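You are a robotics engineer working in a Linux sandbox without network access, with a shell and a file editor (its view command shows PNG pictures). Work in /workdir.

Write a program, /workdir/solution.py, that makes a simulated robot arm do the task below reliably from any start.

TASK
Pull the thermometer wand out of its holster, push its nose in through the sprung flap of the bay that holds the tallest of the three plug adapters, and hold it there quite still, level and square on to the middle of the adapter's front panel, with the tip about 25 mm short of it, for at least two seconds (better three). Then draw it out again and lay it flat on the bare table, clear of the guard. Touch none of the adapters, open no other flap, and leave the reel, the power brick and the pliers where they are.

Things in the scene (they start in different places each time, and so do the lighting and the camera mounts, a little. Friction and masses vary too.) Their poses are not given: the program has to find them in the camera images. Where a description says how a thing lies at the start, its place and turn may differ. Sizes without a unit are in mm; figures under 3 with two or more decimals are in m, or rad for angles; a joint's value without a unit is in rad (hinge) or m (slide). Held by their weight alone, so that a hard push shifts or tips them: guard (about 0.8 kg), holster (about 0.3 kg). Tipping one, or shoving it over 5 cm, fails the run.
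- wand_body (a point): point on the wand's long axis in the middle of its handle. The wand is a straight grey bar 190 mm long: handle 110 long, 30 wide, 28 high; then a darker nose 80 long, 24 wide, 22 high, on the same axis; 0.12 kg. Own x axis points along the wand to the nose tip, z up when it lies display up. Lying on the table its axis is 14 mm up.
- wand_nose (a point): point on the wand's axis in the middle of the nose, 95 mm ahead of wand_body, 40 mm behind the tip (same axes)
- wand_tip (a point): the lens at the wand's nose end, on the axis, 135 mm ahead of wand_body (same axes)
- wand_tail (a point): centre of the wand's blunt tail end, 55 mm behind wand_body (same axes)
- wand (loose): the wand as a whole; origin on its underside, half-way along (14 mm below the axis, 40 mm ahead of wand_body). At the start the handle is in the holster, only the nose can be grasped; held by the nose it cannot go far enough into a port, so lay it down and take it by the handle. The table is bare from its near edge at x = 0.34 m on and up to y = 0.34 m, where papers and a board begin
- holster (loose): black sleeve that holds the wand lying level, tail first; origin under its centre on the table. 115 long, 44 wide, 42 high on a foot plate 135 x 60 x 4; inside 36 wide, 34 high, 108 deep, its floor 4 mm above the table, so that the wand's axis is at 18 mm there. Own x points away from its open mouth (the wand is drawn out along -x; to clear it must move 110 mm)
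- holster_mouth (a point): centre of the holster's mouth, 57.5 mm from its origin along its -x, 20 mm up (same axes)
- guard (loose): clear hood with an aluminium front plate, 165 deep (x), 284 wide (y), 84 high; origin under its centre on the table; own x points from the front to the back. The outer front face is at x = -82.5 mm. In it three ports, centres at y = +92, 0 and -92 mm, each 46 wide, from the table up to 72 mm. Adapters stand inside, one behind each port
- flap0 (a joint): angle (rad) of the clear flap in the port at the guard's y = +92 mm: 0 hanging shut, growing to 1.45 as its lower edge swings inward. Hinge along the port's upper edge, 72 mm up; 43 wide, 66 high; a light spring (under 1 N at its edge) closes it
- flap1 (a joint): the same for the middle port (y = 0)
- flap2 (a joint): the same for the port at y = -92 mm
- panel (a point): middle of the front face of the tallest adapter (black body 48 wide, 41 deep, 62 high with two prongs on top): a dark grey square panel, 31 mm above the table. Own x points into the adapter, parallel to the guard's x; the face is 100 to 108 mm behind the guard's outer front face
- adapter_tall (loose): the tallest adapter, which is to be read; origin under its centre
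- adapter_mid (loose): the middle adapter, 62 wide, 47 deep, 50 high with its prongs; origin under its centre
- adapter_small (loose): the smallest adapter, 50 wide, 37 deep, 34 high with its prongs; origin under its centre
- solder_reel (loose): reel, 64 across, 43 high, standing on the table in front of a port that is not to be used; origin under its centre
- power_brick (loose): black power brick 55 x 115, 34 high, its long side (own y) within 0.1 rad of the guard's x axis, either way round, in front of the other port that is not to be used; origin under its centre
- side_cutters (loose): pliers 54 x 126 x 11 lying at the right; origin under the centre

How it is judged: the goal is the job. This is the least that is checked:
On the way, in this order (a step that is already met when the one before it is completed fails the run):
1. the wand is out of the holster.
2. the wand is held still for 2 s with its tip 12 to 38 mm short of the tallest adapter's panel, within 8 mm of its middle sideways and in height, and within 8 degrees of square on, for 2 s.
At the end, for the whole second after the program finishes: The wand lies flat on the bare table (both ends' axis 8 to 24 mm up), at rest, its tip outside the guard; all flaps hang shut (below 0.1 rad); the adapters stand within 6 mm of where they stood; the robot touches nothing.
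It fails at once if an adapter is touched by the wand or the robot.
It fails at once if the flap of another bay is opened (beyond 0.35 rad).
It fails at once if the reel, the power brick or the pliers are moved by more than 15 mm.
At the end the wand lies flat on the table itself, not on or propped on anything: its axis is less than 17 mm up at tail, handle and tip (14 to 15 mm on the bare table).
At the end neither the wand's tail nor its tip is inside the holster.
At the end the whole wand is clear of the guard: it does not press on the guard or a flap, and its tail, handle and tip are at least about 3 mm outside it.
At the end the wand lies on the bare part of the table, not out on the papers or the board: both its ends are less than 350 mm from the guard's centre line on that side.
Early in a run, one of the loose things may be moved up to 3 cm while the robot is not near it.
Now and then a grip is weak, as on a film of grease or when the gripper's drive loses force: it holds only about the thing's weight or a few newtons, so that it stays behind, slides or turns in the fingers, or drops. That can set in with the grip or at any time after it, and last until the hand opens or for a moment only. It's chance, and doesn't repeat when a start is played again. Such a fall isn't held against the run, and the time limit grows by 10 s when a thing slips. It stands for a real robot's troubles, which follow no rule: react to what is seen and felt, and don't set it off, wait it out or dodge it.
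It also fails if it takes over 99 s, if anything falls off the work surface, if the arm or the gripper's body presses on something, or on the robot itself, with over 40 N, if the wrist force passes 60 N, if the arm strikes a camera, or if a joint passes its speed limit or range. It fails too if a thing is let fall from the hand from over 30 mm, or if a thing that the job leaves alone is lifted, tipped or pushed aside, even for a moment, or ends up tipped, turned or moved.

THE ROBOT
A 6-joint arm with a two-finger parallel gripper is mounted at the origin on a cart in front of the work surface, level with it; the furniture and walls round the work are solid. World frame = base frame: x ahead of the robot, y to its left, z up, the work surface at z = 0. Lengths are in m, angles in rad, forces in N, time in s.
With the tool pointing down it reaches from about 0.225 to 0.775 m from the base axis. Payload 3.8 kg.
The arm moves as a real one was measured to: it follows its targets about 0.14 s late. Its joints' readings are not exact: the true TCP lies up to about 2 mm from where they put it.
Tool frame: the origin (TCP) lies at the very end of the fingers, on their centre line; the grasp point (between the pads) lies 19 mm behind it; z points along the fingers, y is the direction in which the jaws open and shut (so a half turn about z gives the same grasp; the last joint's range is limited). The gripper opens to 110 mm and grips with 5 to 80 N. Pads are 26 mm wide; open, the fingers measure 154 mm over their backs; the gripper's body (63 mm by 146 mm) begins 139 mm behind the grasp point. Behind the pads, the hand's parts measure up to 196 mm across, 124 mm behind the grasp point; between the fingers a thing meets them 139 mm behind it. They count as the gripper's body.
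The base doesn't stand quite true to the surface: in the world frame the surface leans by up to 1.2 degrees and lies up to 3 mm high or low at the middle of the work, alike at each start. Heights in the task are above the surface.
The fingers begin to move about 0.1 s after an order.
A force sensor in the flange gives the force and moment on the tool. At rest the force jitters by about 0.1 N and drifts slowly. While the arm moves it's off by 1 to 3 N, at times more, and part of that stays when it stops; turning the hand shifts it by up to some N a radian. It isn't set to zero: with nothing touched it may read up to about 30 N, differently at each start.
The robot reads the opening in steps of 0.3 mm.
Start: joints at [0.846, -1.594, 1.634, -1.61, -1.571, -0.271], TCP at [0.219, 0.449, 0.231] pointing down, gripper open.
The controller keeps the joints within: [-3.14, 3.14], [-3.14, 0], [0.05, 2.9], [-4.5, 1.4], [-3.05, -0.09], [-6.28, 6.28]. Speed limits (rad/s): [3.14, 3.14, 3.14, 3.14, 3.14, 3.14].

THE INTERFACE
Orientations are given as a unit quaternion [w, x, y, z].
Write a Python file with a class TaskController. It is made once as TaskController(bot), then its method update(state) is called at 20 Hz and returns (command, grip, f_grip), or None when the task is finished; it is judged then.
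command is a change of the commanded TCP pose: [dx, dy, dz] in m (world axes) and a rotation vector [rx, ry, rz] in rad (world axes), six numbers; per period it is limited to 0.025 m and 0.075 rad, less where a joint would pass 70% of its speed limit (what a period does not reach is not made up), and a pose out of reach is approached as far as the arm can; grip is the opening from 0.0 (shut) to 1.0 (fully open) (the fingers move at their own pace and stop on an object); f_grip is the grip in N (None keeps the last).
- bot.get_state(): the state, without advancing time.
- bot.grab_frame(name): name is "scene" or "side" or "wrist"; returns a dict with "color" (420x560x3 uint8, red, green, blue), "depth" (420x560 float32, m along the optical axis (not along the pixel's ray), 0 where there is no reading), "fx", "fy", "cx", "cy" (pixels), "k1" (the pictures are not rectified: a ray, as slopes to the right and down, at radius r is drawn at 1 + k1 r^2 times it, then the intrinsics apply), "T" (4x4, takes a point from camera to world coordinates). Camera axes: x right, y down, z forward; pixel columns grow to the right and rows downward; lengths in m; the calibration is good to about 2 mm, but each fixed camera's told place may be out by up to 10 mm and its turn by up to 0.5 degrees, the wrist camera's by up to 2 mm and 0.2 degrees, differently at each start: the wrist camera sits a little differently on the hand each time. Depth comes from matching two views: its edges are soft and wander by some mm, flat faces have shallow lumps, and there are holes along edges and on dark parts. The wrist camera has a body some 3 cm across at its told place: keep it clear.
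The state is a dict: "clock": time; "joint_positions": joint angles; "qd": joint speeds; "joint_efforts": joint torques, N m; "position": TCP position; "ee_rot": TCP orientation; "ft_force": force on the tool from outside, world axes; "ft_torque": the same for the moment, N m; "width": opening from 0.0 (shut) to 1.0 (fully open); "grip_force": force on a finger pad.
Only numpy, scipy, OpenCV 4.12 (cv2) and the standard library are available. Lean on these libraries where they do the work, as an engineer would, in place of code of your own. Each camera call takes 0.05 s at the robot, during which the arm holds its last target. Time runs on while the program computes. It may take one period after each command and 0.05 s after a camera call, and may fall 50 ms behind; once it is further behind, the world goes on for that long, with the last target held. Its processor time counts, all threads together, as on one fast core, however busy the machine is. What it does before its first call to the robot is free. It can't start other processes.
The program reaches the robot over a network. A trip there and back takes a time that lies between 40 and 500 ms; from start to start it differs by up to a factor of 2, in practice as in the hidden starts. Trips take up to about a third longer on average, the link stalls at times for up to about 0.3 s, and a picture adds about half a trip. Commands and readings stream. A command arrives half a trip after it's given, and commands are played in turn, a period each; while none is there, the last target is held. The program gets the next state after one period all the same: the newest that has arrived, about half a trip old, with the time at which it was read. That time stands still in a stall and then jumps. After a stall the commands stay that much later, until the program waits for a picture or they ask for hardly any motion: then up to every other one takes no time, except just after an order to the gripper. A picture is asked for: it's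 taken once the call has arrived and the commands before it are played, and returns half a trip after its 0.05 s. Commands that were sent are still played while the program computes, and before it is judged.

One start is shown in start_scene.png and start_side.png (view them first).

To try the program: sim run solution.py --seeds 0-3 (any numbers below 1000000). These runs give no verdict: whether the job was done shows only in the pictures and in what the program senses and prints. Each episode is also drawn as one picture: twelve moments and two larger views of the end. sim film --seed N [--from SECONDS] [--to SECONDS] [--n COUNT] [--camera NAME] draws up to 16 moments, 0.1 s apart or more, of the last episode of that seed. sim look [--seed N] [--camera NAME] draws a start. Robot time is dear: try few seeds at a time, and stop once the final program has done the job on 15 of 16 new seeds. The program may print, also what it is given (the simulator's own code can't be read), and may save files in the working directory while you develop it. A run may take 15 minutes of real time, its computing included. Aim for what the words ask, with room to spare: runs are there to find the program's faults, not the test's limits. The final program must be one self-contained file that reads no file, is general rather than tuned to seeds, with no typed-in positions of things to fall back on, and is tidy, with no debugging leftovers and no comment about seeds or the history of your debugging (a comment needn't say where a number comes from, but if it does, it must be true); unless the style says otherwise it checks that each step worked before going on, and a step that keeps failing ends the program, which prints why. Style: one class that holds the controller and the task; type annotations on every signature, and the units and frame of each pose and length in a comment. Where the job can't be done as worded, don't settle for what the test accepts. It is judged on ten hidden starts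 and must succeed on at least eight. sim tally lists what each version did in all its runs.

View /workdir/start_scene.png

View /workdir/start_side.png

```bash
cd /workdir; ls -la; sim --help; sim run --help; sim look --help; sim film --help; nproc; python3 -c "import matplotlib; print(1)"; python3 --version
```

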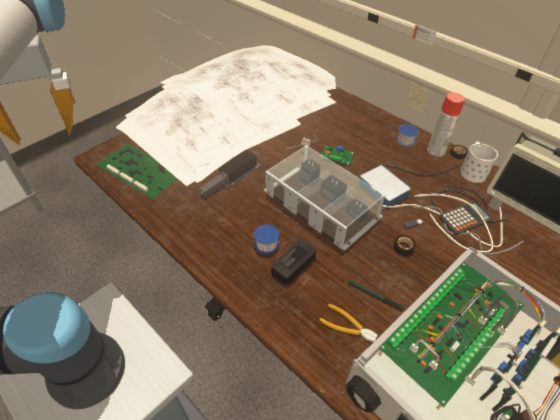

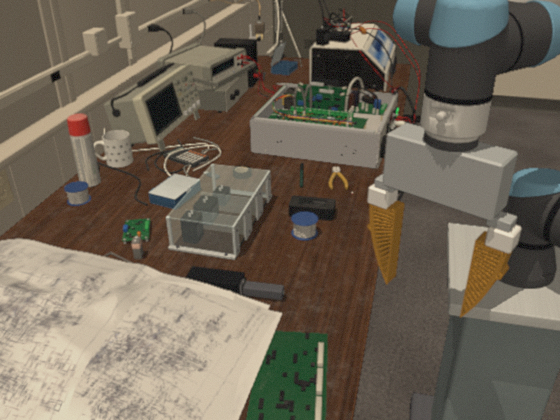

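```text
total 732
drwxr-xr-x  3 agent agent   4096 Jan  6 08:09 .
drwxr-xr-x 23 root  root    4096 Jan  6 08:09 ..
drwxr-xr-x  2 agent agent   4096 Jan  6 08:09 pics
-rw-r--r--  1 agent agent 328011 Jan  1  1970 start_scene.png
-rw-r--r--  1 agent agent 403788 Jan  1  1970 start_side.png
usage: sim [-h] {run,look,film,tally} ...

positional arguments:
  {run,look,film,tally}

options:
  -h, --help            show this help message and exit
usage: sim run [-h] [--seeds SEEDS] [--film] program

positional arguments:
  program

options:
  -h, --help     show this help message and exit
  --seeds SEEDS
  --film
usage: sim look [-h] [--seed SEED] [--camera CAMERA]

options:
  -h, --help       show this help message and exit
  --seed SEED
  --camera CAMERA
usage: sim film [-h] [--seed SEED] [--from START] [--to STOP] [--n N]
                [--camera CAMERA]

options:
  -h, --help       show this help message and exit
  --seed SEED
  --from START
  --to STOP
  --n N
  --camera CAMERA
4
Python 3.13.15
Traceback (most recent call last):
  File "<string>", line 1, in <module>
    import matplotlib; print(1)
    ^^^^^^^^^^^^^^^^^
ModuleNotFoundError: No module named 'matplotlib'
```

```bash
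cd /workdir; mkdir -p dev; cat > dev/cap.py <<'E'
import numpy as np, pickle, time, os
from scipy.spatial.transform import Rotation as R
class TaskController:
    def __init__(s,bot):
        s.bot=bot; s.g=s.run(); s.out={}
    def snap(s,tag,names):
        for n in names:
            t=s.bot.get_state()['clock']
            f=s.bot.grab_frame(n); s.out[tag+'_'+n]=(f,s.bot.get_state()); print(tag,n,t,s.bot.get_state()['clock'])
    def move(s,p,r,T):
        n=int(T*20); p0,r0=s.p.copy(),s.r; rv=(r*r0.inv()).as_rotvec(); last=0
        for i in range(1,n+1):
            u=i/n;u=u*u*(3-2*u)
            yield np.r_[(p-p0)*(u-last),rv*(u-last)],1.0,20
            last=u
        s.p,s.r=np.array(p),r
        for i in range(14): yield np.zeros(6),1.0,20
        print(s.st['position']-p,s.st['joint_positions'],s.st['ft_force'])
    def run(s):
        st=s.st; print(st)
        s.p=np.array(st['position']); q=st['ee_rot']; s.r=R.from_quat(q,scalar_first=True); print(s.r.as_matrix())
        s.snap('a',['scene','side','wrist'])
        print(s.out['a_wrist'][0]['T'])
        yield from s.move(np.array([0.45,0.2,0.25]),s.r,2.5)
        s.snap('b',['wrist'])
        yield from s.move(np.array([0.5,0.0,0.25]),s.r,2)
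        s.snap('c',['wrist','scene','side'])
        i=0
        while os.path.exists(f'dev/cap{i}.pkl'): i+=1
        pickle.dump(s.out,open(f'dev/cap{i}.pkl','wb'))
    def update(s,st):
        s.st=st
        return next(s.g,None)
E
sim run dev/cap.py --seeds 0-1; ls dev pics; for s in 1 2 3 4; do sim look --seed $s; done
```

```text
seed 0: ran (8.68 s)
  peaks (forces smoothed over 0.04 s; joint_speed as a share of its limit): {'wrist_N': 0.44, 'joint_speed': 0.14}
  printed:
    {'clock': 0.0, 'joint_positions': array([ 0.8457  , -1.594296,  1.6338  , -1.610304, -1.5708  , -0.271308]), 'qd': array([ 0.00045049, -0.00011556, -0.0006878 , -0.00053107, -0.00057183,
           -0.00018105]), 'joint_efforts': array([ 6.38443361e-02, -2.31988579e+01, -2.45830313e+01, -2.83564094e+00,
            1.83371390e-02,  4.20246535e-03]), 'position': array([0.2191836 , 0.4493971 , 0.23110148]), 'ee_rot': array([ 2.28162256e-06, -5.29918110e-01,  8.48048817e-01, -1.24113510e-06]), 'ft_force': array([  3.89050266,   7.11389676, -11.8925792 ]), 'ft_torque': array([ 0.31991577, -0.04864005,  0.07637956]), 'grip_force': 0.0, 'width': 0.9998552036199095}
    [[-4.38373593e-01 -8.98792853e-01  5.18525457e-06]
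     [-8.98792853e-01  4.38373593e-01  3.13059927e-07]
     [-2.55445470e-06 -4.52323254e-06 -1.00000000e+00]]
    a scene 0.0 0.15
    a side 0.15 0.375
    a wrist 0.375 0.5833
    [[ 8.98497972e-01 -4.29154843e-01 -9.23445516e-02  2.66583950e-01]
     [-4.38977360e-01 -8.78141933e-01 -1.90172613e-01  5.03590085e-01]
     [ 5.21874579e-04  2.11406874e-01 -9.77398006e-01  4.53095648e-01]
     [ 0.00000000e+00  0.00000000e+00  0.00000000e+00  1.00000000e+00]]
    [-2.89294204e-06  3.71168295e-07  1.51743219e-06] [ 0.142632 -1.61346   1.604052 -1.561392 -1.570788 -0.974364] [  3.07449158   7.33082448 -12.00030657]
    b wrist 3.7833 3.9917
    [-5.45973973e-06 -1.53744204e-06  4.37832952e-07] [-0.27132  -1.594992  1.586256 -1.562064 -1.5708   -1.388316] [  3.84114015   7.74516486 -12.23838772]
    c wrist 6.7 6.9083
    c scene 6.9083 7.125
    c side 7.125 7.3333
seed 1: ran (8.35 s)
  peaks (forces smoothed over 0.04 s; joint_speed as a share of its limit): {'wrist_N': 0.45, 'joint_speed': 0.14}
  printed:
    {'clock': 0.0, 'joint_positions': array([ 0.8457  , -1.594296,  1.6338  , -1.610304, -1.5708  , -0.271296]), 'qd': array([-4.93028561e-05,  2.36759342e-04, -5.81197948e-04, -2.60350076e-04,
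            8.18939469e-04,  4.49574223e-04]), 'joint_efforts': array([ 6.60973175e-02, -2.32124816e+01, -2.45778893e+01, -2.83409804e+00,
            2.98178311e-02,  9.72165379e-03]), 'position': array([0.2191836 , 0.4493971 , 0.23110148]), 'ee_rot': array([ 2.28163001e-06, -5.29913022e-01,  8.48051997e-01, -1.24112141e-06]), 'ft_force': array([ 0.95890981, -7.04116239, -3.07365793]), 'ft_torque': array([ 0.00999313, -0.03424794,  0.09389226]), 'grip_force': 0.0, 'width': 0.9998552036199095}
    [[-4.38384378e-01 -8.98787593e-01  5.18525457e-06]
     [-8.98787593e-01  4.38384378e-01  3.13059927e-07]
     [-2.55450898e-06 -4.52320189e-06 -1.00000000e+00]]
    a scene 0.0 0.1333
    a side 0.1333 0.2917
    a wrist 0.2917 0.45
    [[ 8.98497980e-01 -4.29154834e-01 -9.23445122e-02  2.66585140e-01]
     [-4.38977343e-01 -8.78141923e-01 -1.90172697e-01  5.03589311e-01]
     [ 5.21944741e-04  2.11406933e-01 -9.77397993e-01  4.53096352e-01]
     [ 0.00000000e+00  0.00000000e+00  0.00000000e+00  1.00000000e+00]]
    [-2.31075710e-06 -3.68284207e-06  1.51742266e-06] [ 0.142632 -1.61346   1.604052 -1.561392 -1.5708   -0.974364] [ 0.78497296 -6.38915884 -3.21819196]
    b wrist 3.6583 3.8167
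    [5.49889121e-07 1.04191523e-06 5.61197784e-07] [-0.27132  -1.59498   1.586244 -1.562064 -1.570788 -1.388328] [ 0.37780054 -6.35230765 -3.06191769]
    c wrist 6.5167 6.6833
    c scene 6.6833 6.85
    c side 6.85 7.0167
seed 0 drawn, picture: /workdir/pics/film_2_0.png
seed 1 drawn, picture: /workdir/pics/film_2_1.png
2 run
dev:
cap.py
cap0.pkl
cap1.pkl

pics:
film_2_0.png
film_2_1.png
picture: /workdir/pics/look_1.png
picture: /workdir/pics/look_2.png
picture: /workdir/pics/look_3.png
picture: /workdir/pics/look_4.png
```

```bash
cd /workdir; cat > dev/v.py <<'E'
import pickle,sys,cv2,numpy as np
d=pickle.load(open(sys.argv[1],'rb'))
rows=[]
for k in sys.argv[2:]:
    f=d[k][0]; print(k,{a:f[a] for a in ['fx','fy','cx','cy','k1']},f['T'].round(3))
    z=f['depth']; lo,hi=np.percentile(z[z>0],[2,90])
    c=cv2.applyColorMap((np.clip((z-lo)/(hi-lo),0,1)*255).astype('u1'),cv2.COLORMAP_TURBO); c[z==0]=0
    rows.append(np.hstack([f['color'][...,::-1],c]))
cv2.imwrite('dev/v.png',np.vstack(rows))
E
python3 dev/v.py dev/cap0.pkl b_wrist c_wrist c_scene c_side
python3 -c "
import cv2,numpy as np
i=[cv2.imread(f'pics/look_{s}.png') for s in (1,2,3,4)];print(i[0].shape)
cv2.imwrite('dev/l.png',np.vstack([np.hstack(i[:2]),np.hstack(i[2:])]))"
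```

View /workdir/dev/v.png

View /workdir/dev/l.png

View /workdir/pics/film_2_0.png

```text
b_wrist {'fx': 297.67305117349787, 'fy': 297.67305117349787, 'cx': 281.5994585800879, 'cy': 208.451718414581, 'k1': -0.0618783306488024} [[ 0.898 -0.429 -0.092  0.497]
 [-0.439 -0.878 -0.19   0.254]
 [ 0.001  0.211 -0.977  0.472]
 [ 0.     0.     0.     1.   ]]
c_wrist {'fx': 297.67305117349787, 'fy': 297.67305117349787, 'cx': 281.5994585800879, 'cy': 208.451718414581, 'k1': -0.0618783306488024} [[ 0.898 -0.429 -0.092  0.547]
 [-0.439 -0.878 -0.19   0.054]
 [ 0.001  0.211 -0.977  0.472]
 [ 0.     0.     0.     1.   ]]
c_scene {'fx': 412.7149369282769, 'fy': 412.7149369282769, 'cx': 284.2765947801459, 'cy': 209.81393337180745, 'k1': -0.03422735331280566} [[ 0.688 -0.536  0.489  0.055]
 [-0.726 -0.512  0.46  -0.493]
 [ 0.004 -0.671 -0.741  0.848]
 [ 0.     0.     0.     1.   ]]
c_side {'fx': 552.0159479924181, 'fy': 552.0159479924181, 'cx': 280.3077901111822, 'cy': 204.41301154853835, 'k1': -0.047719947900331024} [[-0.971 -0.114  0.211  0.247]
 [-0.24   0.474 -0.847  1.102]
 [-0.004 -0.873 -0.487  0.724]
 [ 0.     0.     0.     1.   ]]
(420, 560, 3)
```

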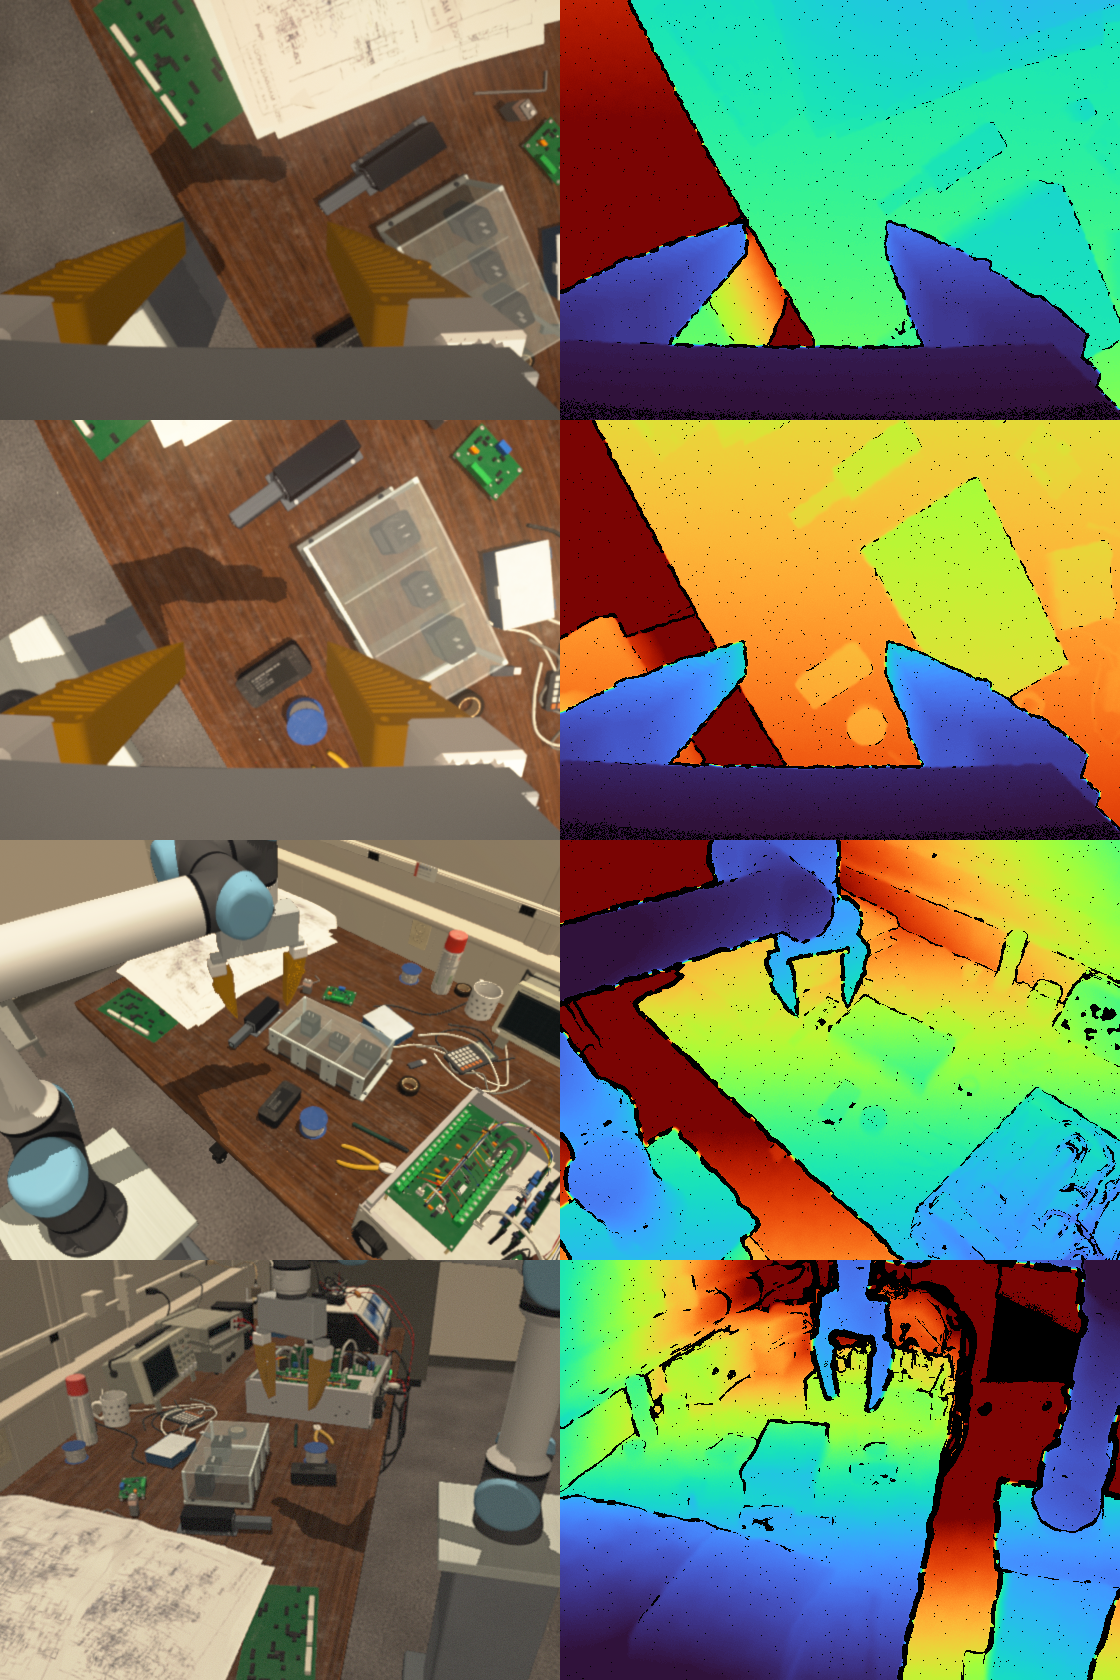

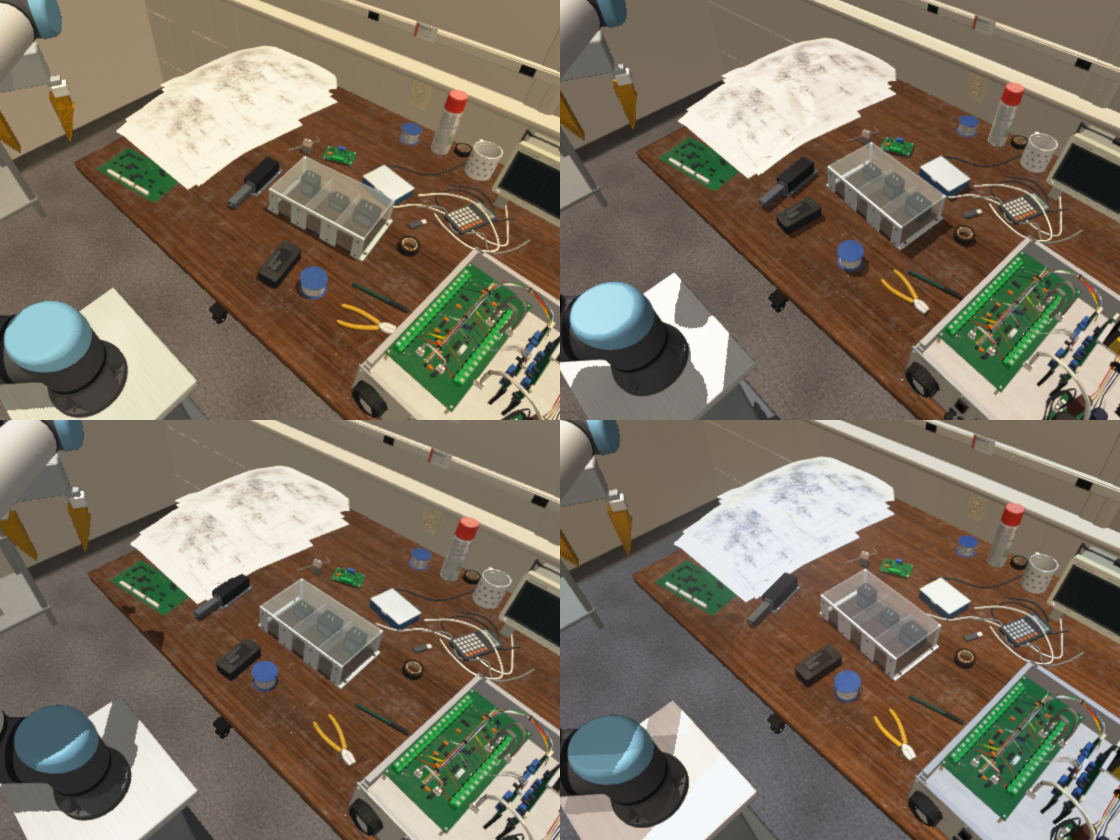

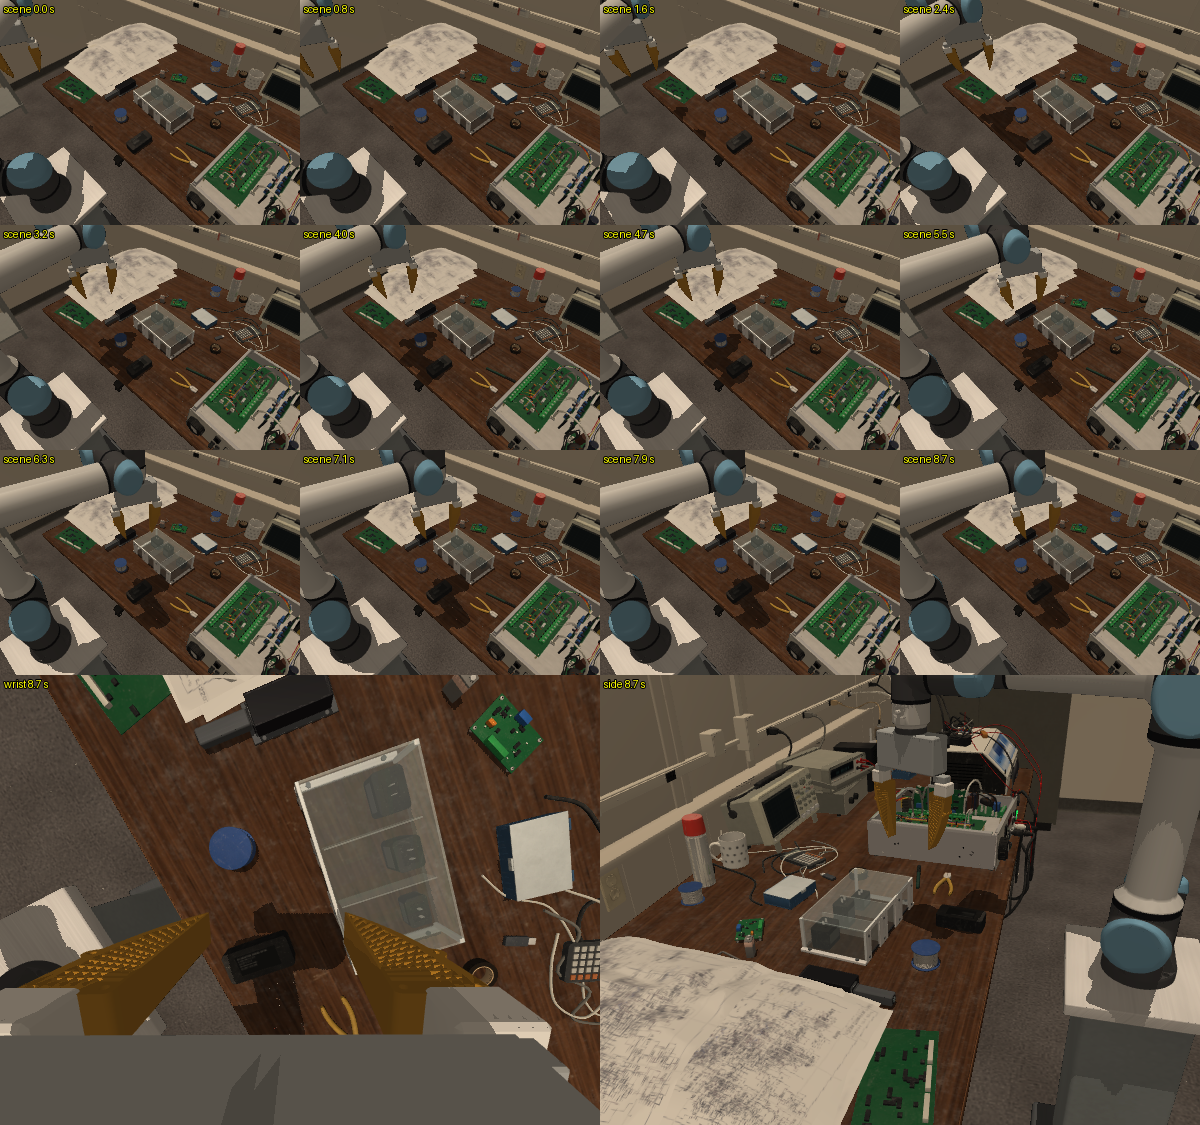

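```bash
cd /workdir; python3 - <<'E'
s=open('dev/cap.py').read()
a=s.index("        s.snap('a'"); b=s.index("        i=0\n")
s=s[:a]+'''        s.snap('a',['scene','side'])
        r=R.from_matrix(np.diag([-1,1,-1.]))
        yield from s.move(np.array([0.36,0.2,0.22]),r,2)
        s.snap('b',['wrist'])
        yield from s.move(np.array([0.36,-0.05,0.22]),r,1.3)
        s.snap('c',['wrist'])
        yield from s.move(np.array([0.52,0.0,0.22]),r,1.2)
        s.snap('d',['wrist'])
        yield from s.move(np.array([0.52,0.0,0.11]),r,1.)
        s.snap('e',['wrist'])
        yield from s.move(np.array([0.58,0.0,0.11]),r,.8)
        s.snap('f',['wrist'])
        yield from s.move(np.array([0.5,0.0,0.11]),R.from_rotvec([0,-0.6,0])*r,1.2)
        s.snap('g',['wrist'])
        yield from s.move(np.array([0.48,0.22,0.11]),r,1.5)
        s.snap('h',['wrist'])
        pickle.dump(s.out,open('dev/cap_%d.pkl'%(abs(st['ft_force'][0])*1000),'wb')); print('id %d'%(abs(st['ft_force'][0])*1000))
    def update(s,st):
        s.st=st
        return next(s.g,None)
'''
s=s.replace("; print(st)","").replace("; print(s.r.as_matrix())","").replace("; print(tag,n,t,s.bot.get_state()['clock'])","").replace("        print(s.st['position']-p,s.st['joint_positions'],s.st['ft_force'])\n","")
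open('dev/cap.py','w').write(s)
E
rm dev/cap?.pkl; sim run dev/cap.py --seeds 0-3; ls dev
```

```text
seed 0: ran (17.17 s)
  peaks (forces smoothed over 0.04 s; joint_speed as a share of its limit): {'wrist_N': 1.08, 'joint_speed': 0.33}
  printed:
    id 3890
seed 1: ran (16.69 s)
  peaks (forces smoothed over 0.04 s; joint_speed as a share of its limit): {'wrist_N': 1.08, 'joint_speed': 0.33}
  printed:
    id 958
seed 2: ran (16.57 s)
  peaks (forces smoothed over 0.04 s; joint_speed as a share of its limit): {'wrist_N': 1.06, 'joint_speed': 0.33}
  printed:
    id 294
seed 3: ran (17.12 s)
  peaks (forces smoothed over 0.04 s; joint_speed as a share of its limit): {'wrist_N': 1.08, 'joint_speed': 0.33}
  printed:
    id 3436
seed 0 drawn, picture: /workdir/pics/film_6_0.png
seed 1 drawn, picture: /workdir/pics/film_6_1.png
seed 2 drawn, picture: /workdir/pics/film_6_2.png
seed 3 drawn, picture: /workdir/pics/film_6_3.png
4 run
cap.py
cap_294.pkl
cap_3436.pkl
cap_3890.pkl
cap_958.pkl
l.png
v.png
v.py
```

```bash
cd /workdir/dev; mv cap_3890.pkl c0.pkl; mv cap_958.pkl c1.pkl; mv cap_294.pkl c2.pkl; mv cap_3436.pkl c3.pkl
cat > u.py <<'E'
import pickle,cv2,numpy as np
from scipy.spatial.transform import Rotation as R
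def cloud(f):
    K=np.array([[f['fx'],0,f['cx']],[0,f['fy'],f['cy']],[0,0,1]])
    v,u=np.nonzero(f['depth']>0)
    xy=cv2.undistortPoints(np.c_[u,v].astype('f4')[:,None],K,np.array([f['k1'],0,0,0]))[:,0]
    p=np.c_[xy,np.ones(len(xy))]*f['depth'][v,u][:,None]
    return p@f['T'][:3,:3].T+f['T'][:3,3],f['color'][v,u]
def plane(p):
    q=p[(p[:,0]>.36)&(p[:,0]<.75)&(abs(p[:,1])<.3)&(abs(p[:,2])<.03)]
    c=np.array([0,0,np.median(q[:,2])])
    for t in (.015,.008,.004,.002,.002):
        A=np.c_[q[:,0]-.5,q[:,1],np.ones(len(q))]; m=abs(A@c-q[:,2])<t
        c=np.linalg.lstsq(A[m],q[m,2],rcond=None)[0]
    return c,np.std((A@c-q[:,2])[m])
def hm(p,res=.002):
    H=np.full((int(.6/res),int(.9/res)),-1.)
    i=((.85-p[:,0])/res).astype(int);j=((.5-p[:,1])/res).astype(int)
    m=(i>=0)&(i<H.shape[0])&(j>=0)&(j<H.shape[1])&(p[:,2]<.1)
    np.maximum.at(H,(i[m],j[m]),p[m,2]);return H
def show(H,hi=.09):
    c=cv2.applyColorMap((np.clip((H+.005)/hi,0,1)*255).astype('u1'),cv2.COLORMAP_TURBO);c[H<-.05]=0;return c
E
cat > t.py <<'E'
from u import *
rows=[]
for s in range(4):
    d=pickle.load(open(f'c{s}.pkl','rb')); P={}
    for k in d:
        p,_=cloud(d[k][0]); c,sd=plane(p); print(s,k,(c*1000).round(1),round(sd*1000,2))
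        p[:,2]-=np.c_[p[:,0]-.5,p[:,1],np.ones(len(p))]@c; P[k]=p
    rows.append(np.hstack([show(hm(P['a_scene'])),show(hm(np.vstack([P['b_wrist'],P['c_wrist']]))),show(hm(np.vstack([P['b_wrist'],P['c_wrist']])),.025)]))
cv2.imwrite('v.png',np.vstack(rows))
rows=[]
for s in (0,1,2):
    d=pickle.load(open(f'c{s}.pkl','rb'))
    rows.append(np.vstack([d[k+'_wrist'][0]['color'][:350,:,::-1] for k in 'defgh']))
cv2.imwrite('l.png',np.hstack(rows))
E
python3 t.py
```

View /workdir/dev/v.png

View /workdir/dev/l.png

```text
0 a_scene [-3.  -2.  11.6] 1.09
0 a_side [  2.8  -5.9 -10.8] 1.11
0 b_wrist [ 2.7 -8.   4.1] 0.83
0 c_wrist [ 2.1 -9.7  4.4] 0.83
0 d_wrist [ 2.6 -9.3  4.6] 0.83
0 e_wrist [ 2.6 -9.3  4.6] 0.74
0 f_wrist [ 2.7 -9.2  4.7] 0.75
0 g_wrist [ 2.2 -6.4  3.7] 0.76
0 h_wrist [ 2.9 -7.8  4.1] 0.74
1 a_scene [ 4.6 -3.1  0.6] 1.09
1 a_side [ 10.4 -12.4   0. ] 1.1
1 b_wrist [  2.6 -10.1   4.6] 0.83
1 c_wrist [  1.9 -11.8   4.4] 0.83
1 d_wrist [  2.3 -11.2   4.7] 0.83
1 e_wrist [  2.6 -11.3   4.6] 0.74
1 f_wrist [  2.8 -11.3   4.6] 0.73
1 g_wrist [ 2.1 -8.   3.8] 0.76
1 h_wrist [ 2.8 -9.8  4.6] 0.74
2 a_scene [ 2.2 -1.7  1.2] 1.1
2 a_side [11.1 -6.4 -5.1] 1.11
2 b_wrist [  3.6 -12.2   4. ] 0.83
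2 c_wrist [  3.  -14.    3.2] 0.83
2 d_wrist [  3.4 -13.6   3.4] 0.82
2 e_wrist [  3.4 -13.5   3.5] 0.74
2 f_wrist [  3.6 -13.5   3.5] 0.74
2 g_wrist [ 2.7 -8.3  2.6] 0.76
2 h_wrist [  3.6 -12.1   4. ] 0.75
3 a_scene [  7.1 -14.   -2.3] 1.09
3 a_side [  2.8 -22.7  11.4] 1.12
3 b_wrist [ 2.3 -9.3  5.5] 0.83
3 c_wrist [  1.8 -11.1   5.5] 0.83
3 d_wrist [  2.2 -10.5   5.8] 0.83
3 e_wrist [  2.3 -10.4   5.6] 0.75
3 f_wrist [  2.4 -10.4   5.6] 0.74
3 g_wrist [ 1.9 -6.6  5.2] 0.76
3 h_wrist [ 2.5 -9.   5.4] 0.75
```

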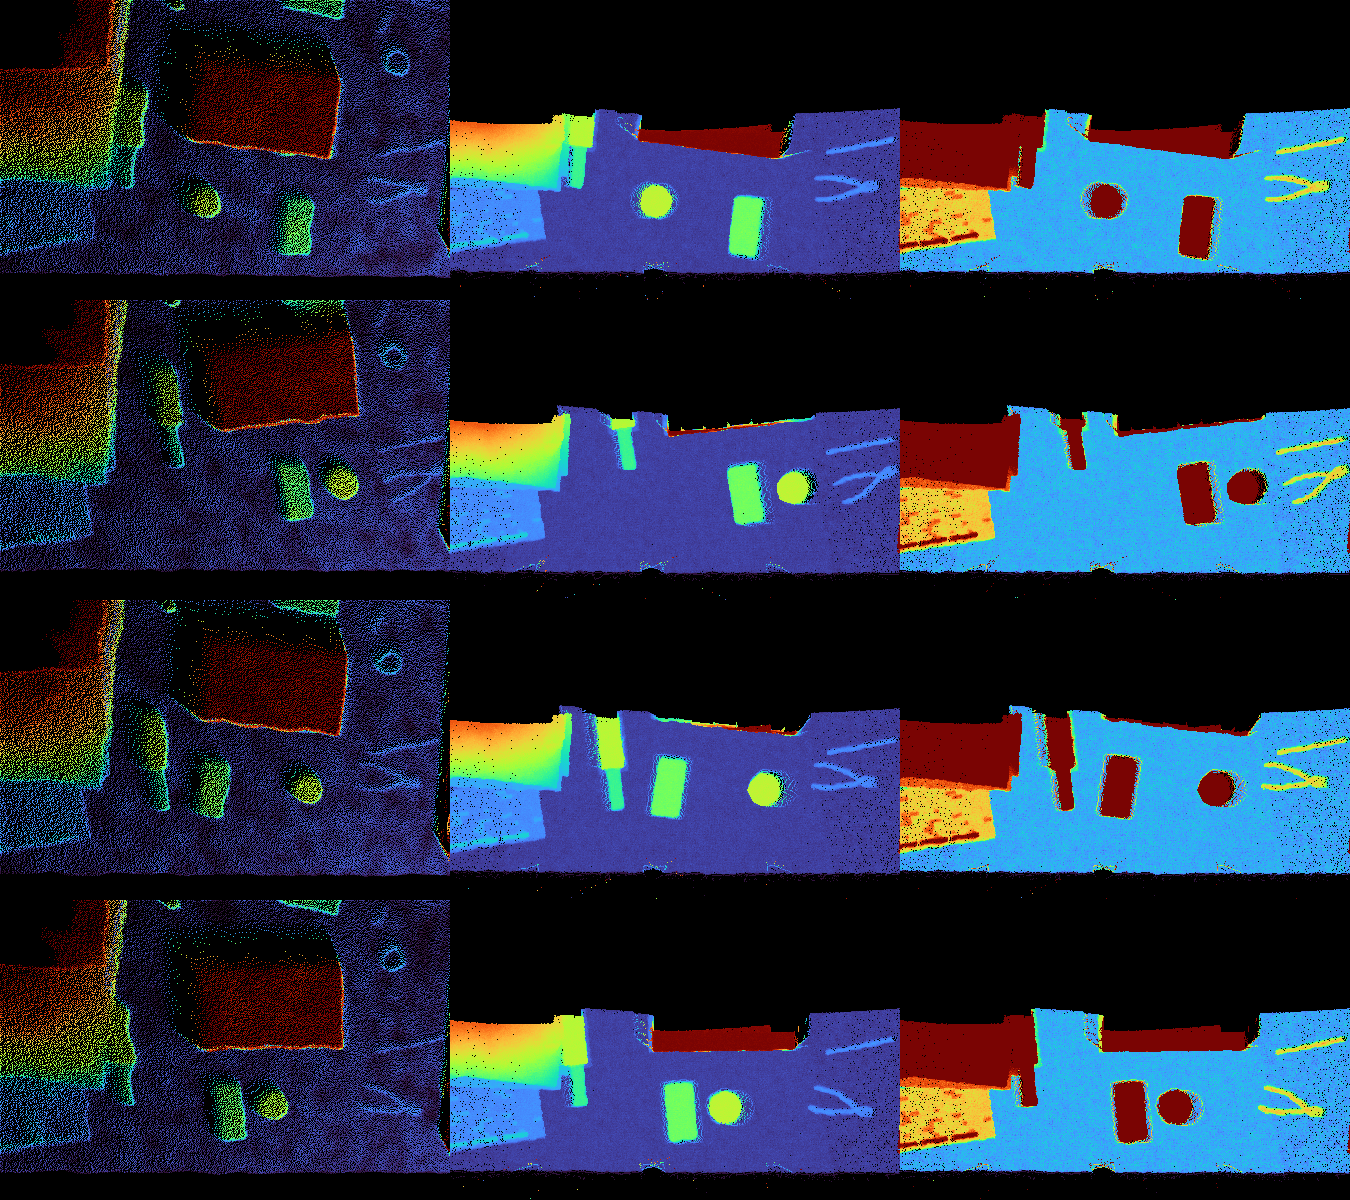

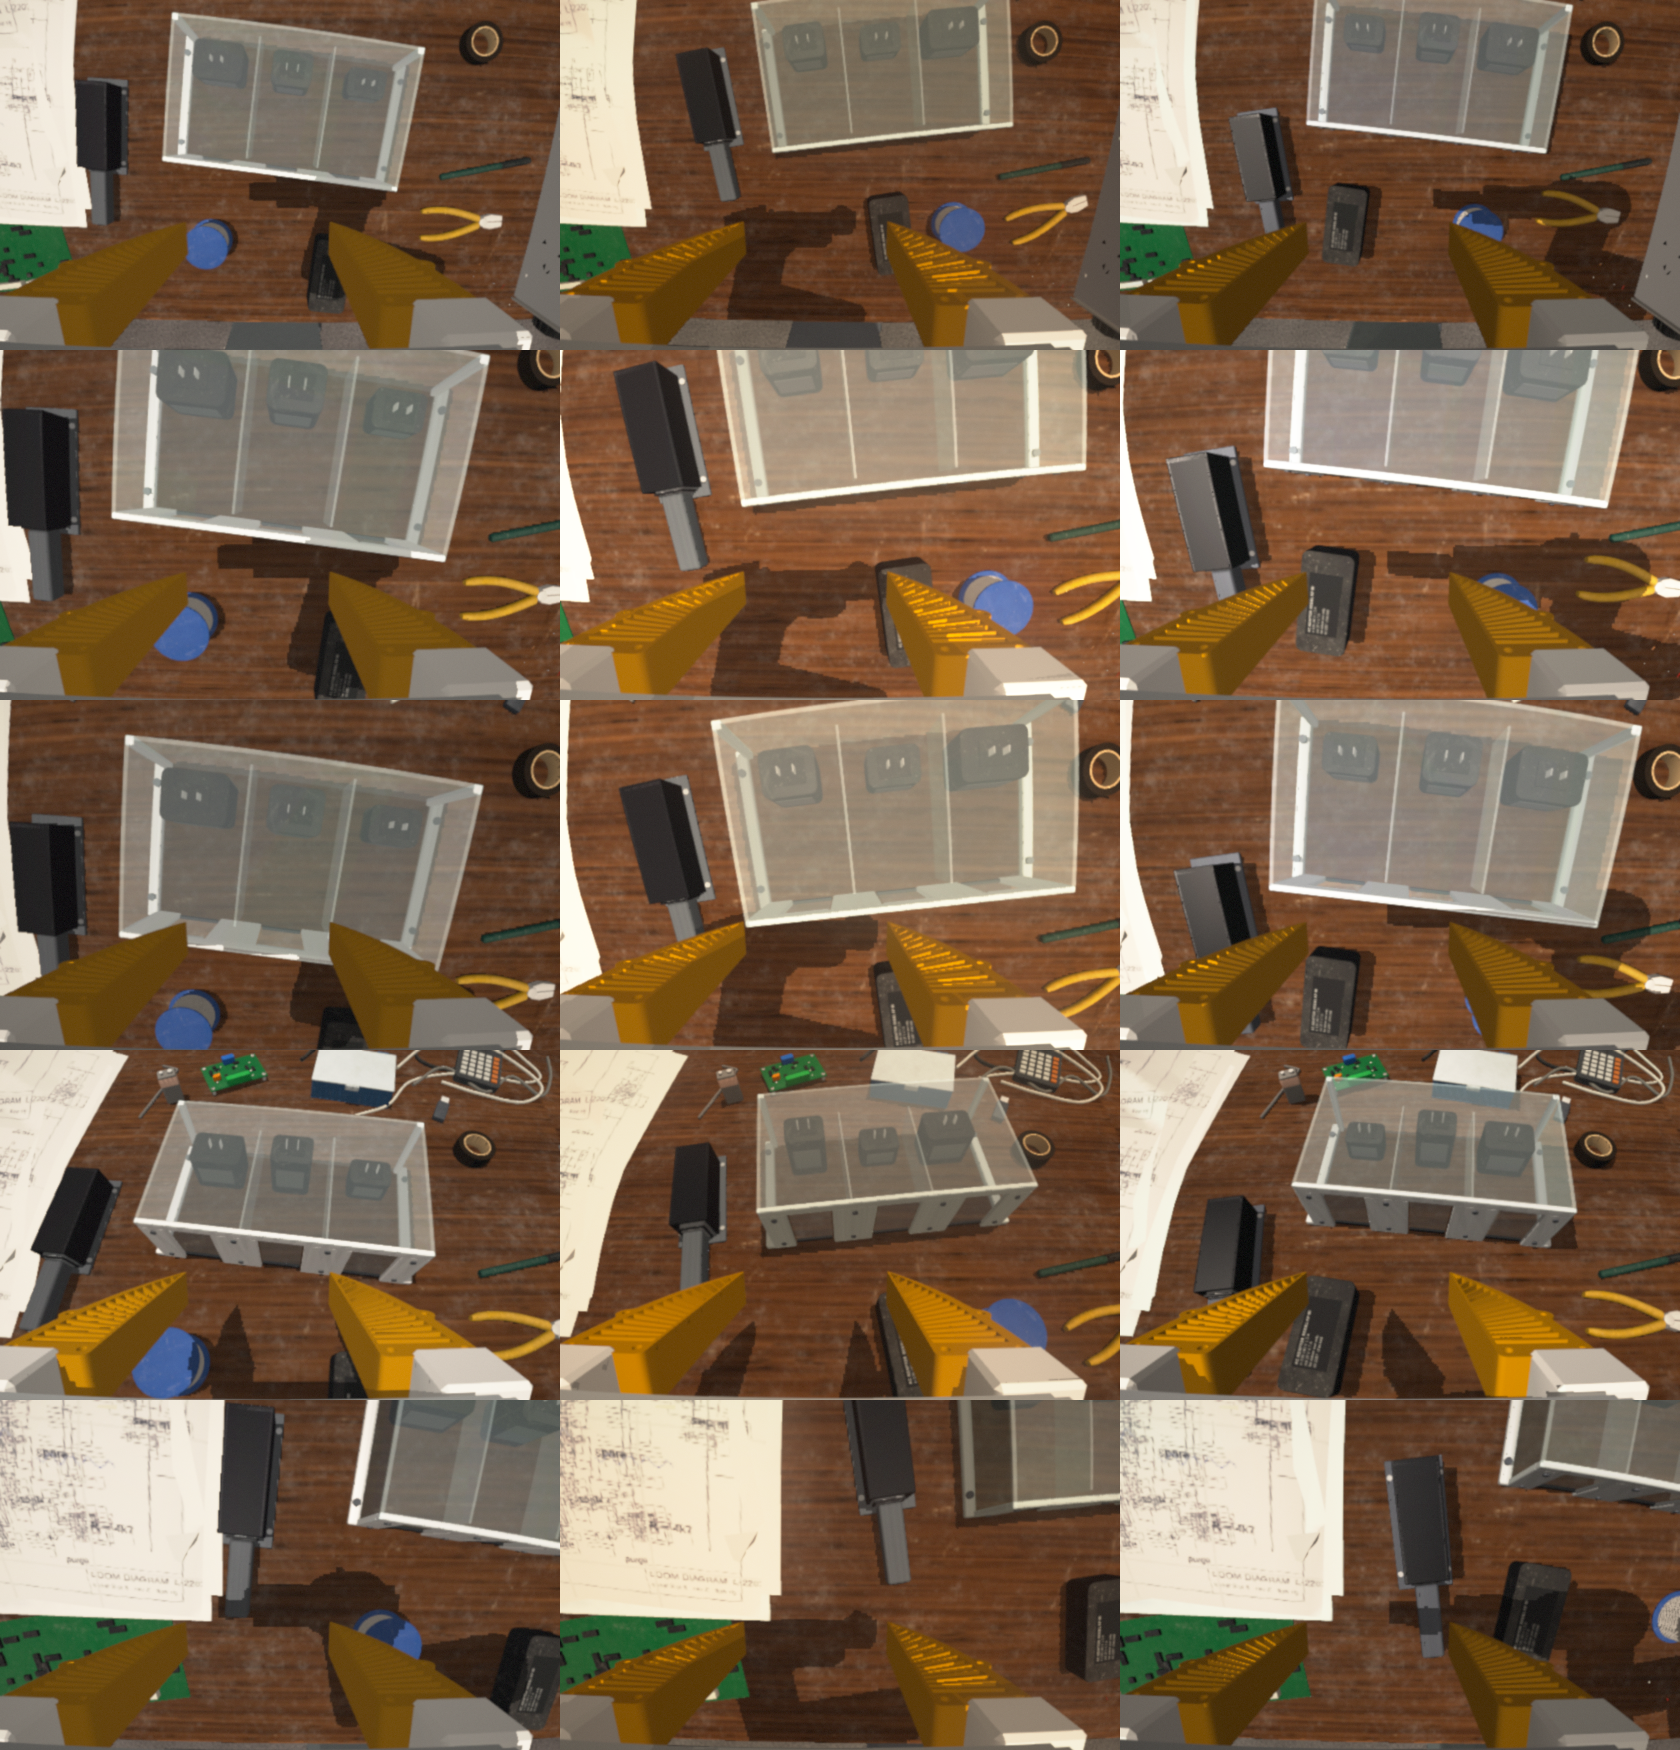

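```bash
cd /workdir/dev; cat > t.py <<'E'
from u import *
rows=[]
for s in range(4):
    d=pickle.load(open(f'c{s}.pkl','rb'))
    c=d['g_wrist'][0]['color'][40:170,170:430].astype('f4')
    L=np.log(c+1); a=L[...,0]-L[...,2]; b=L[...,0]
    n=lambda a:np.repeat((np.clip((a-np.percentile(a,2))/(np.percentile(a,85)-np.percentile(a,2)),0,1)*255)[...,None],3,2)
    rows.append(cv2.resize(np.hstack([c[...,::-1],n(a),n(b)]).astype('u1'),None,fx=2.4,fy=2.4,interpolation=cv2.INTER_CUBIC))
cv2.imwrite('v.png',np.vstack(rows))
E
python3 t.py
```

View /workdir/dev/v.png

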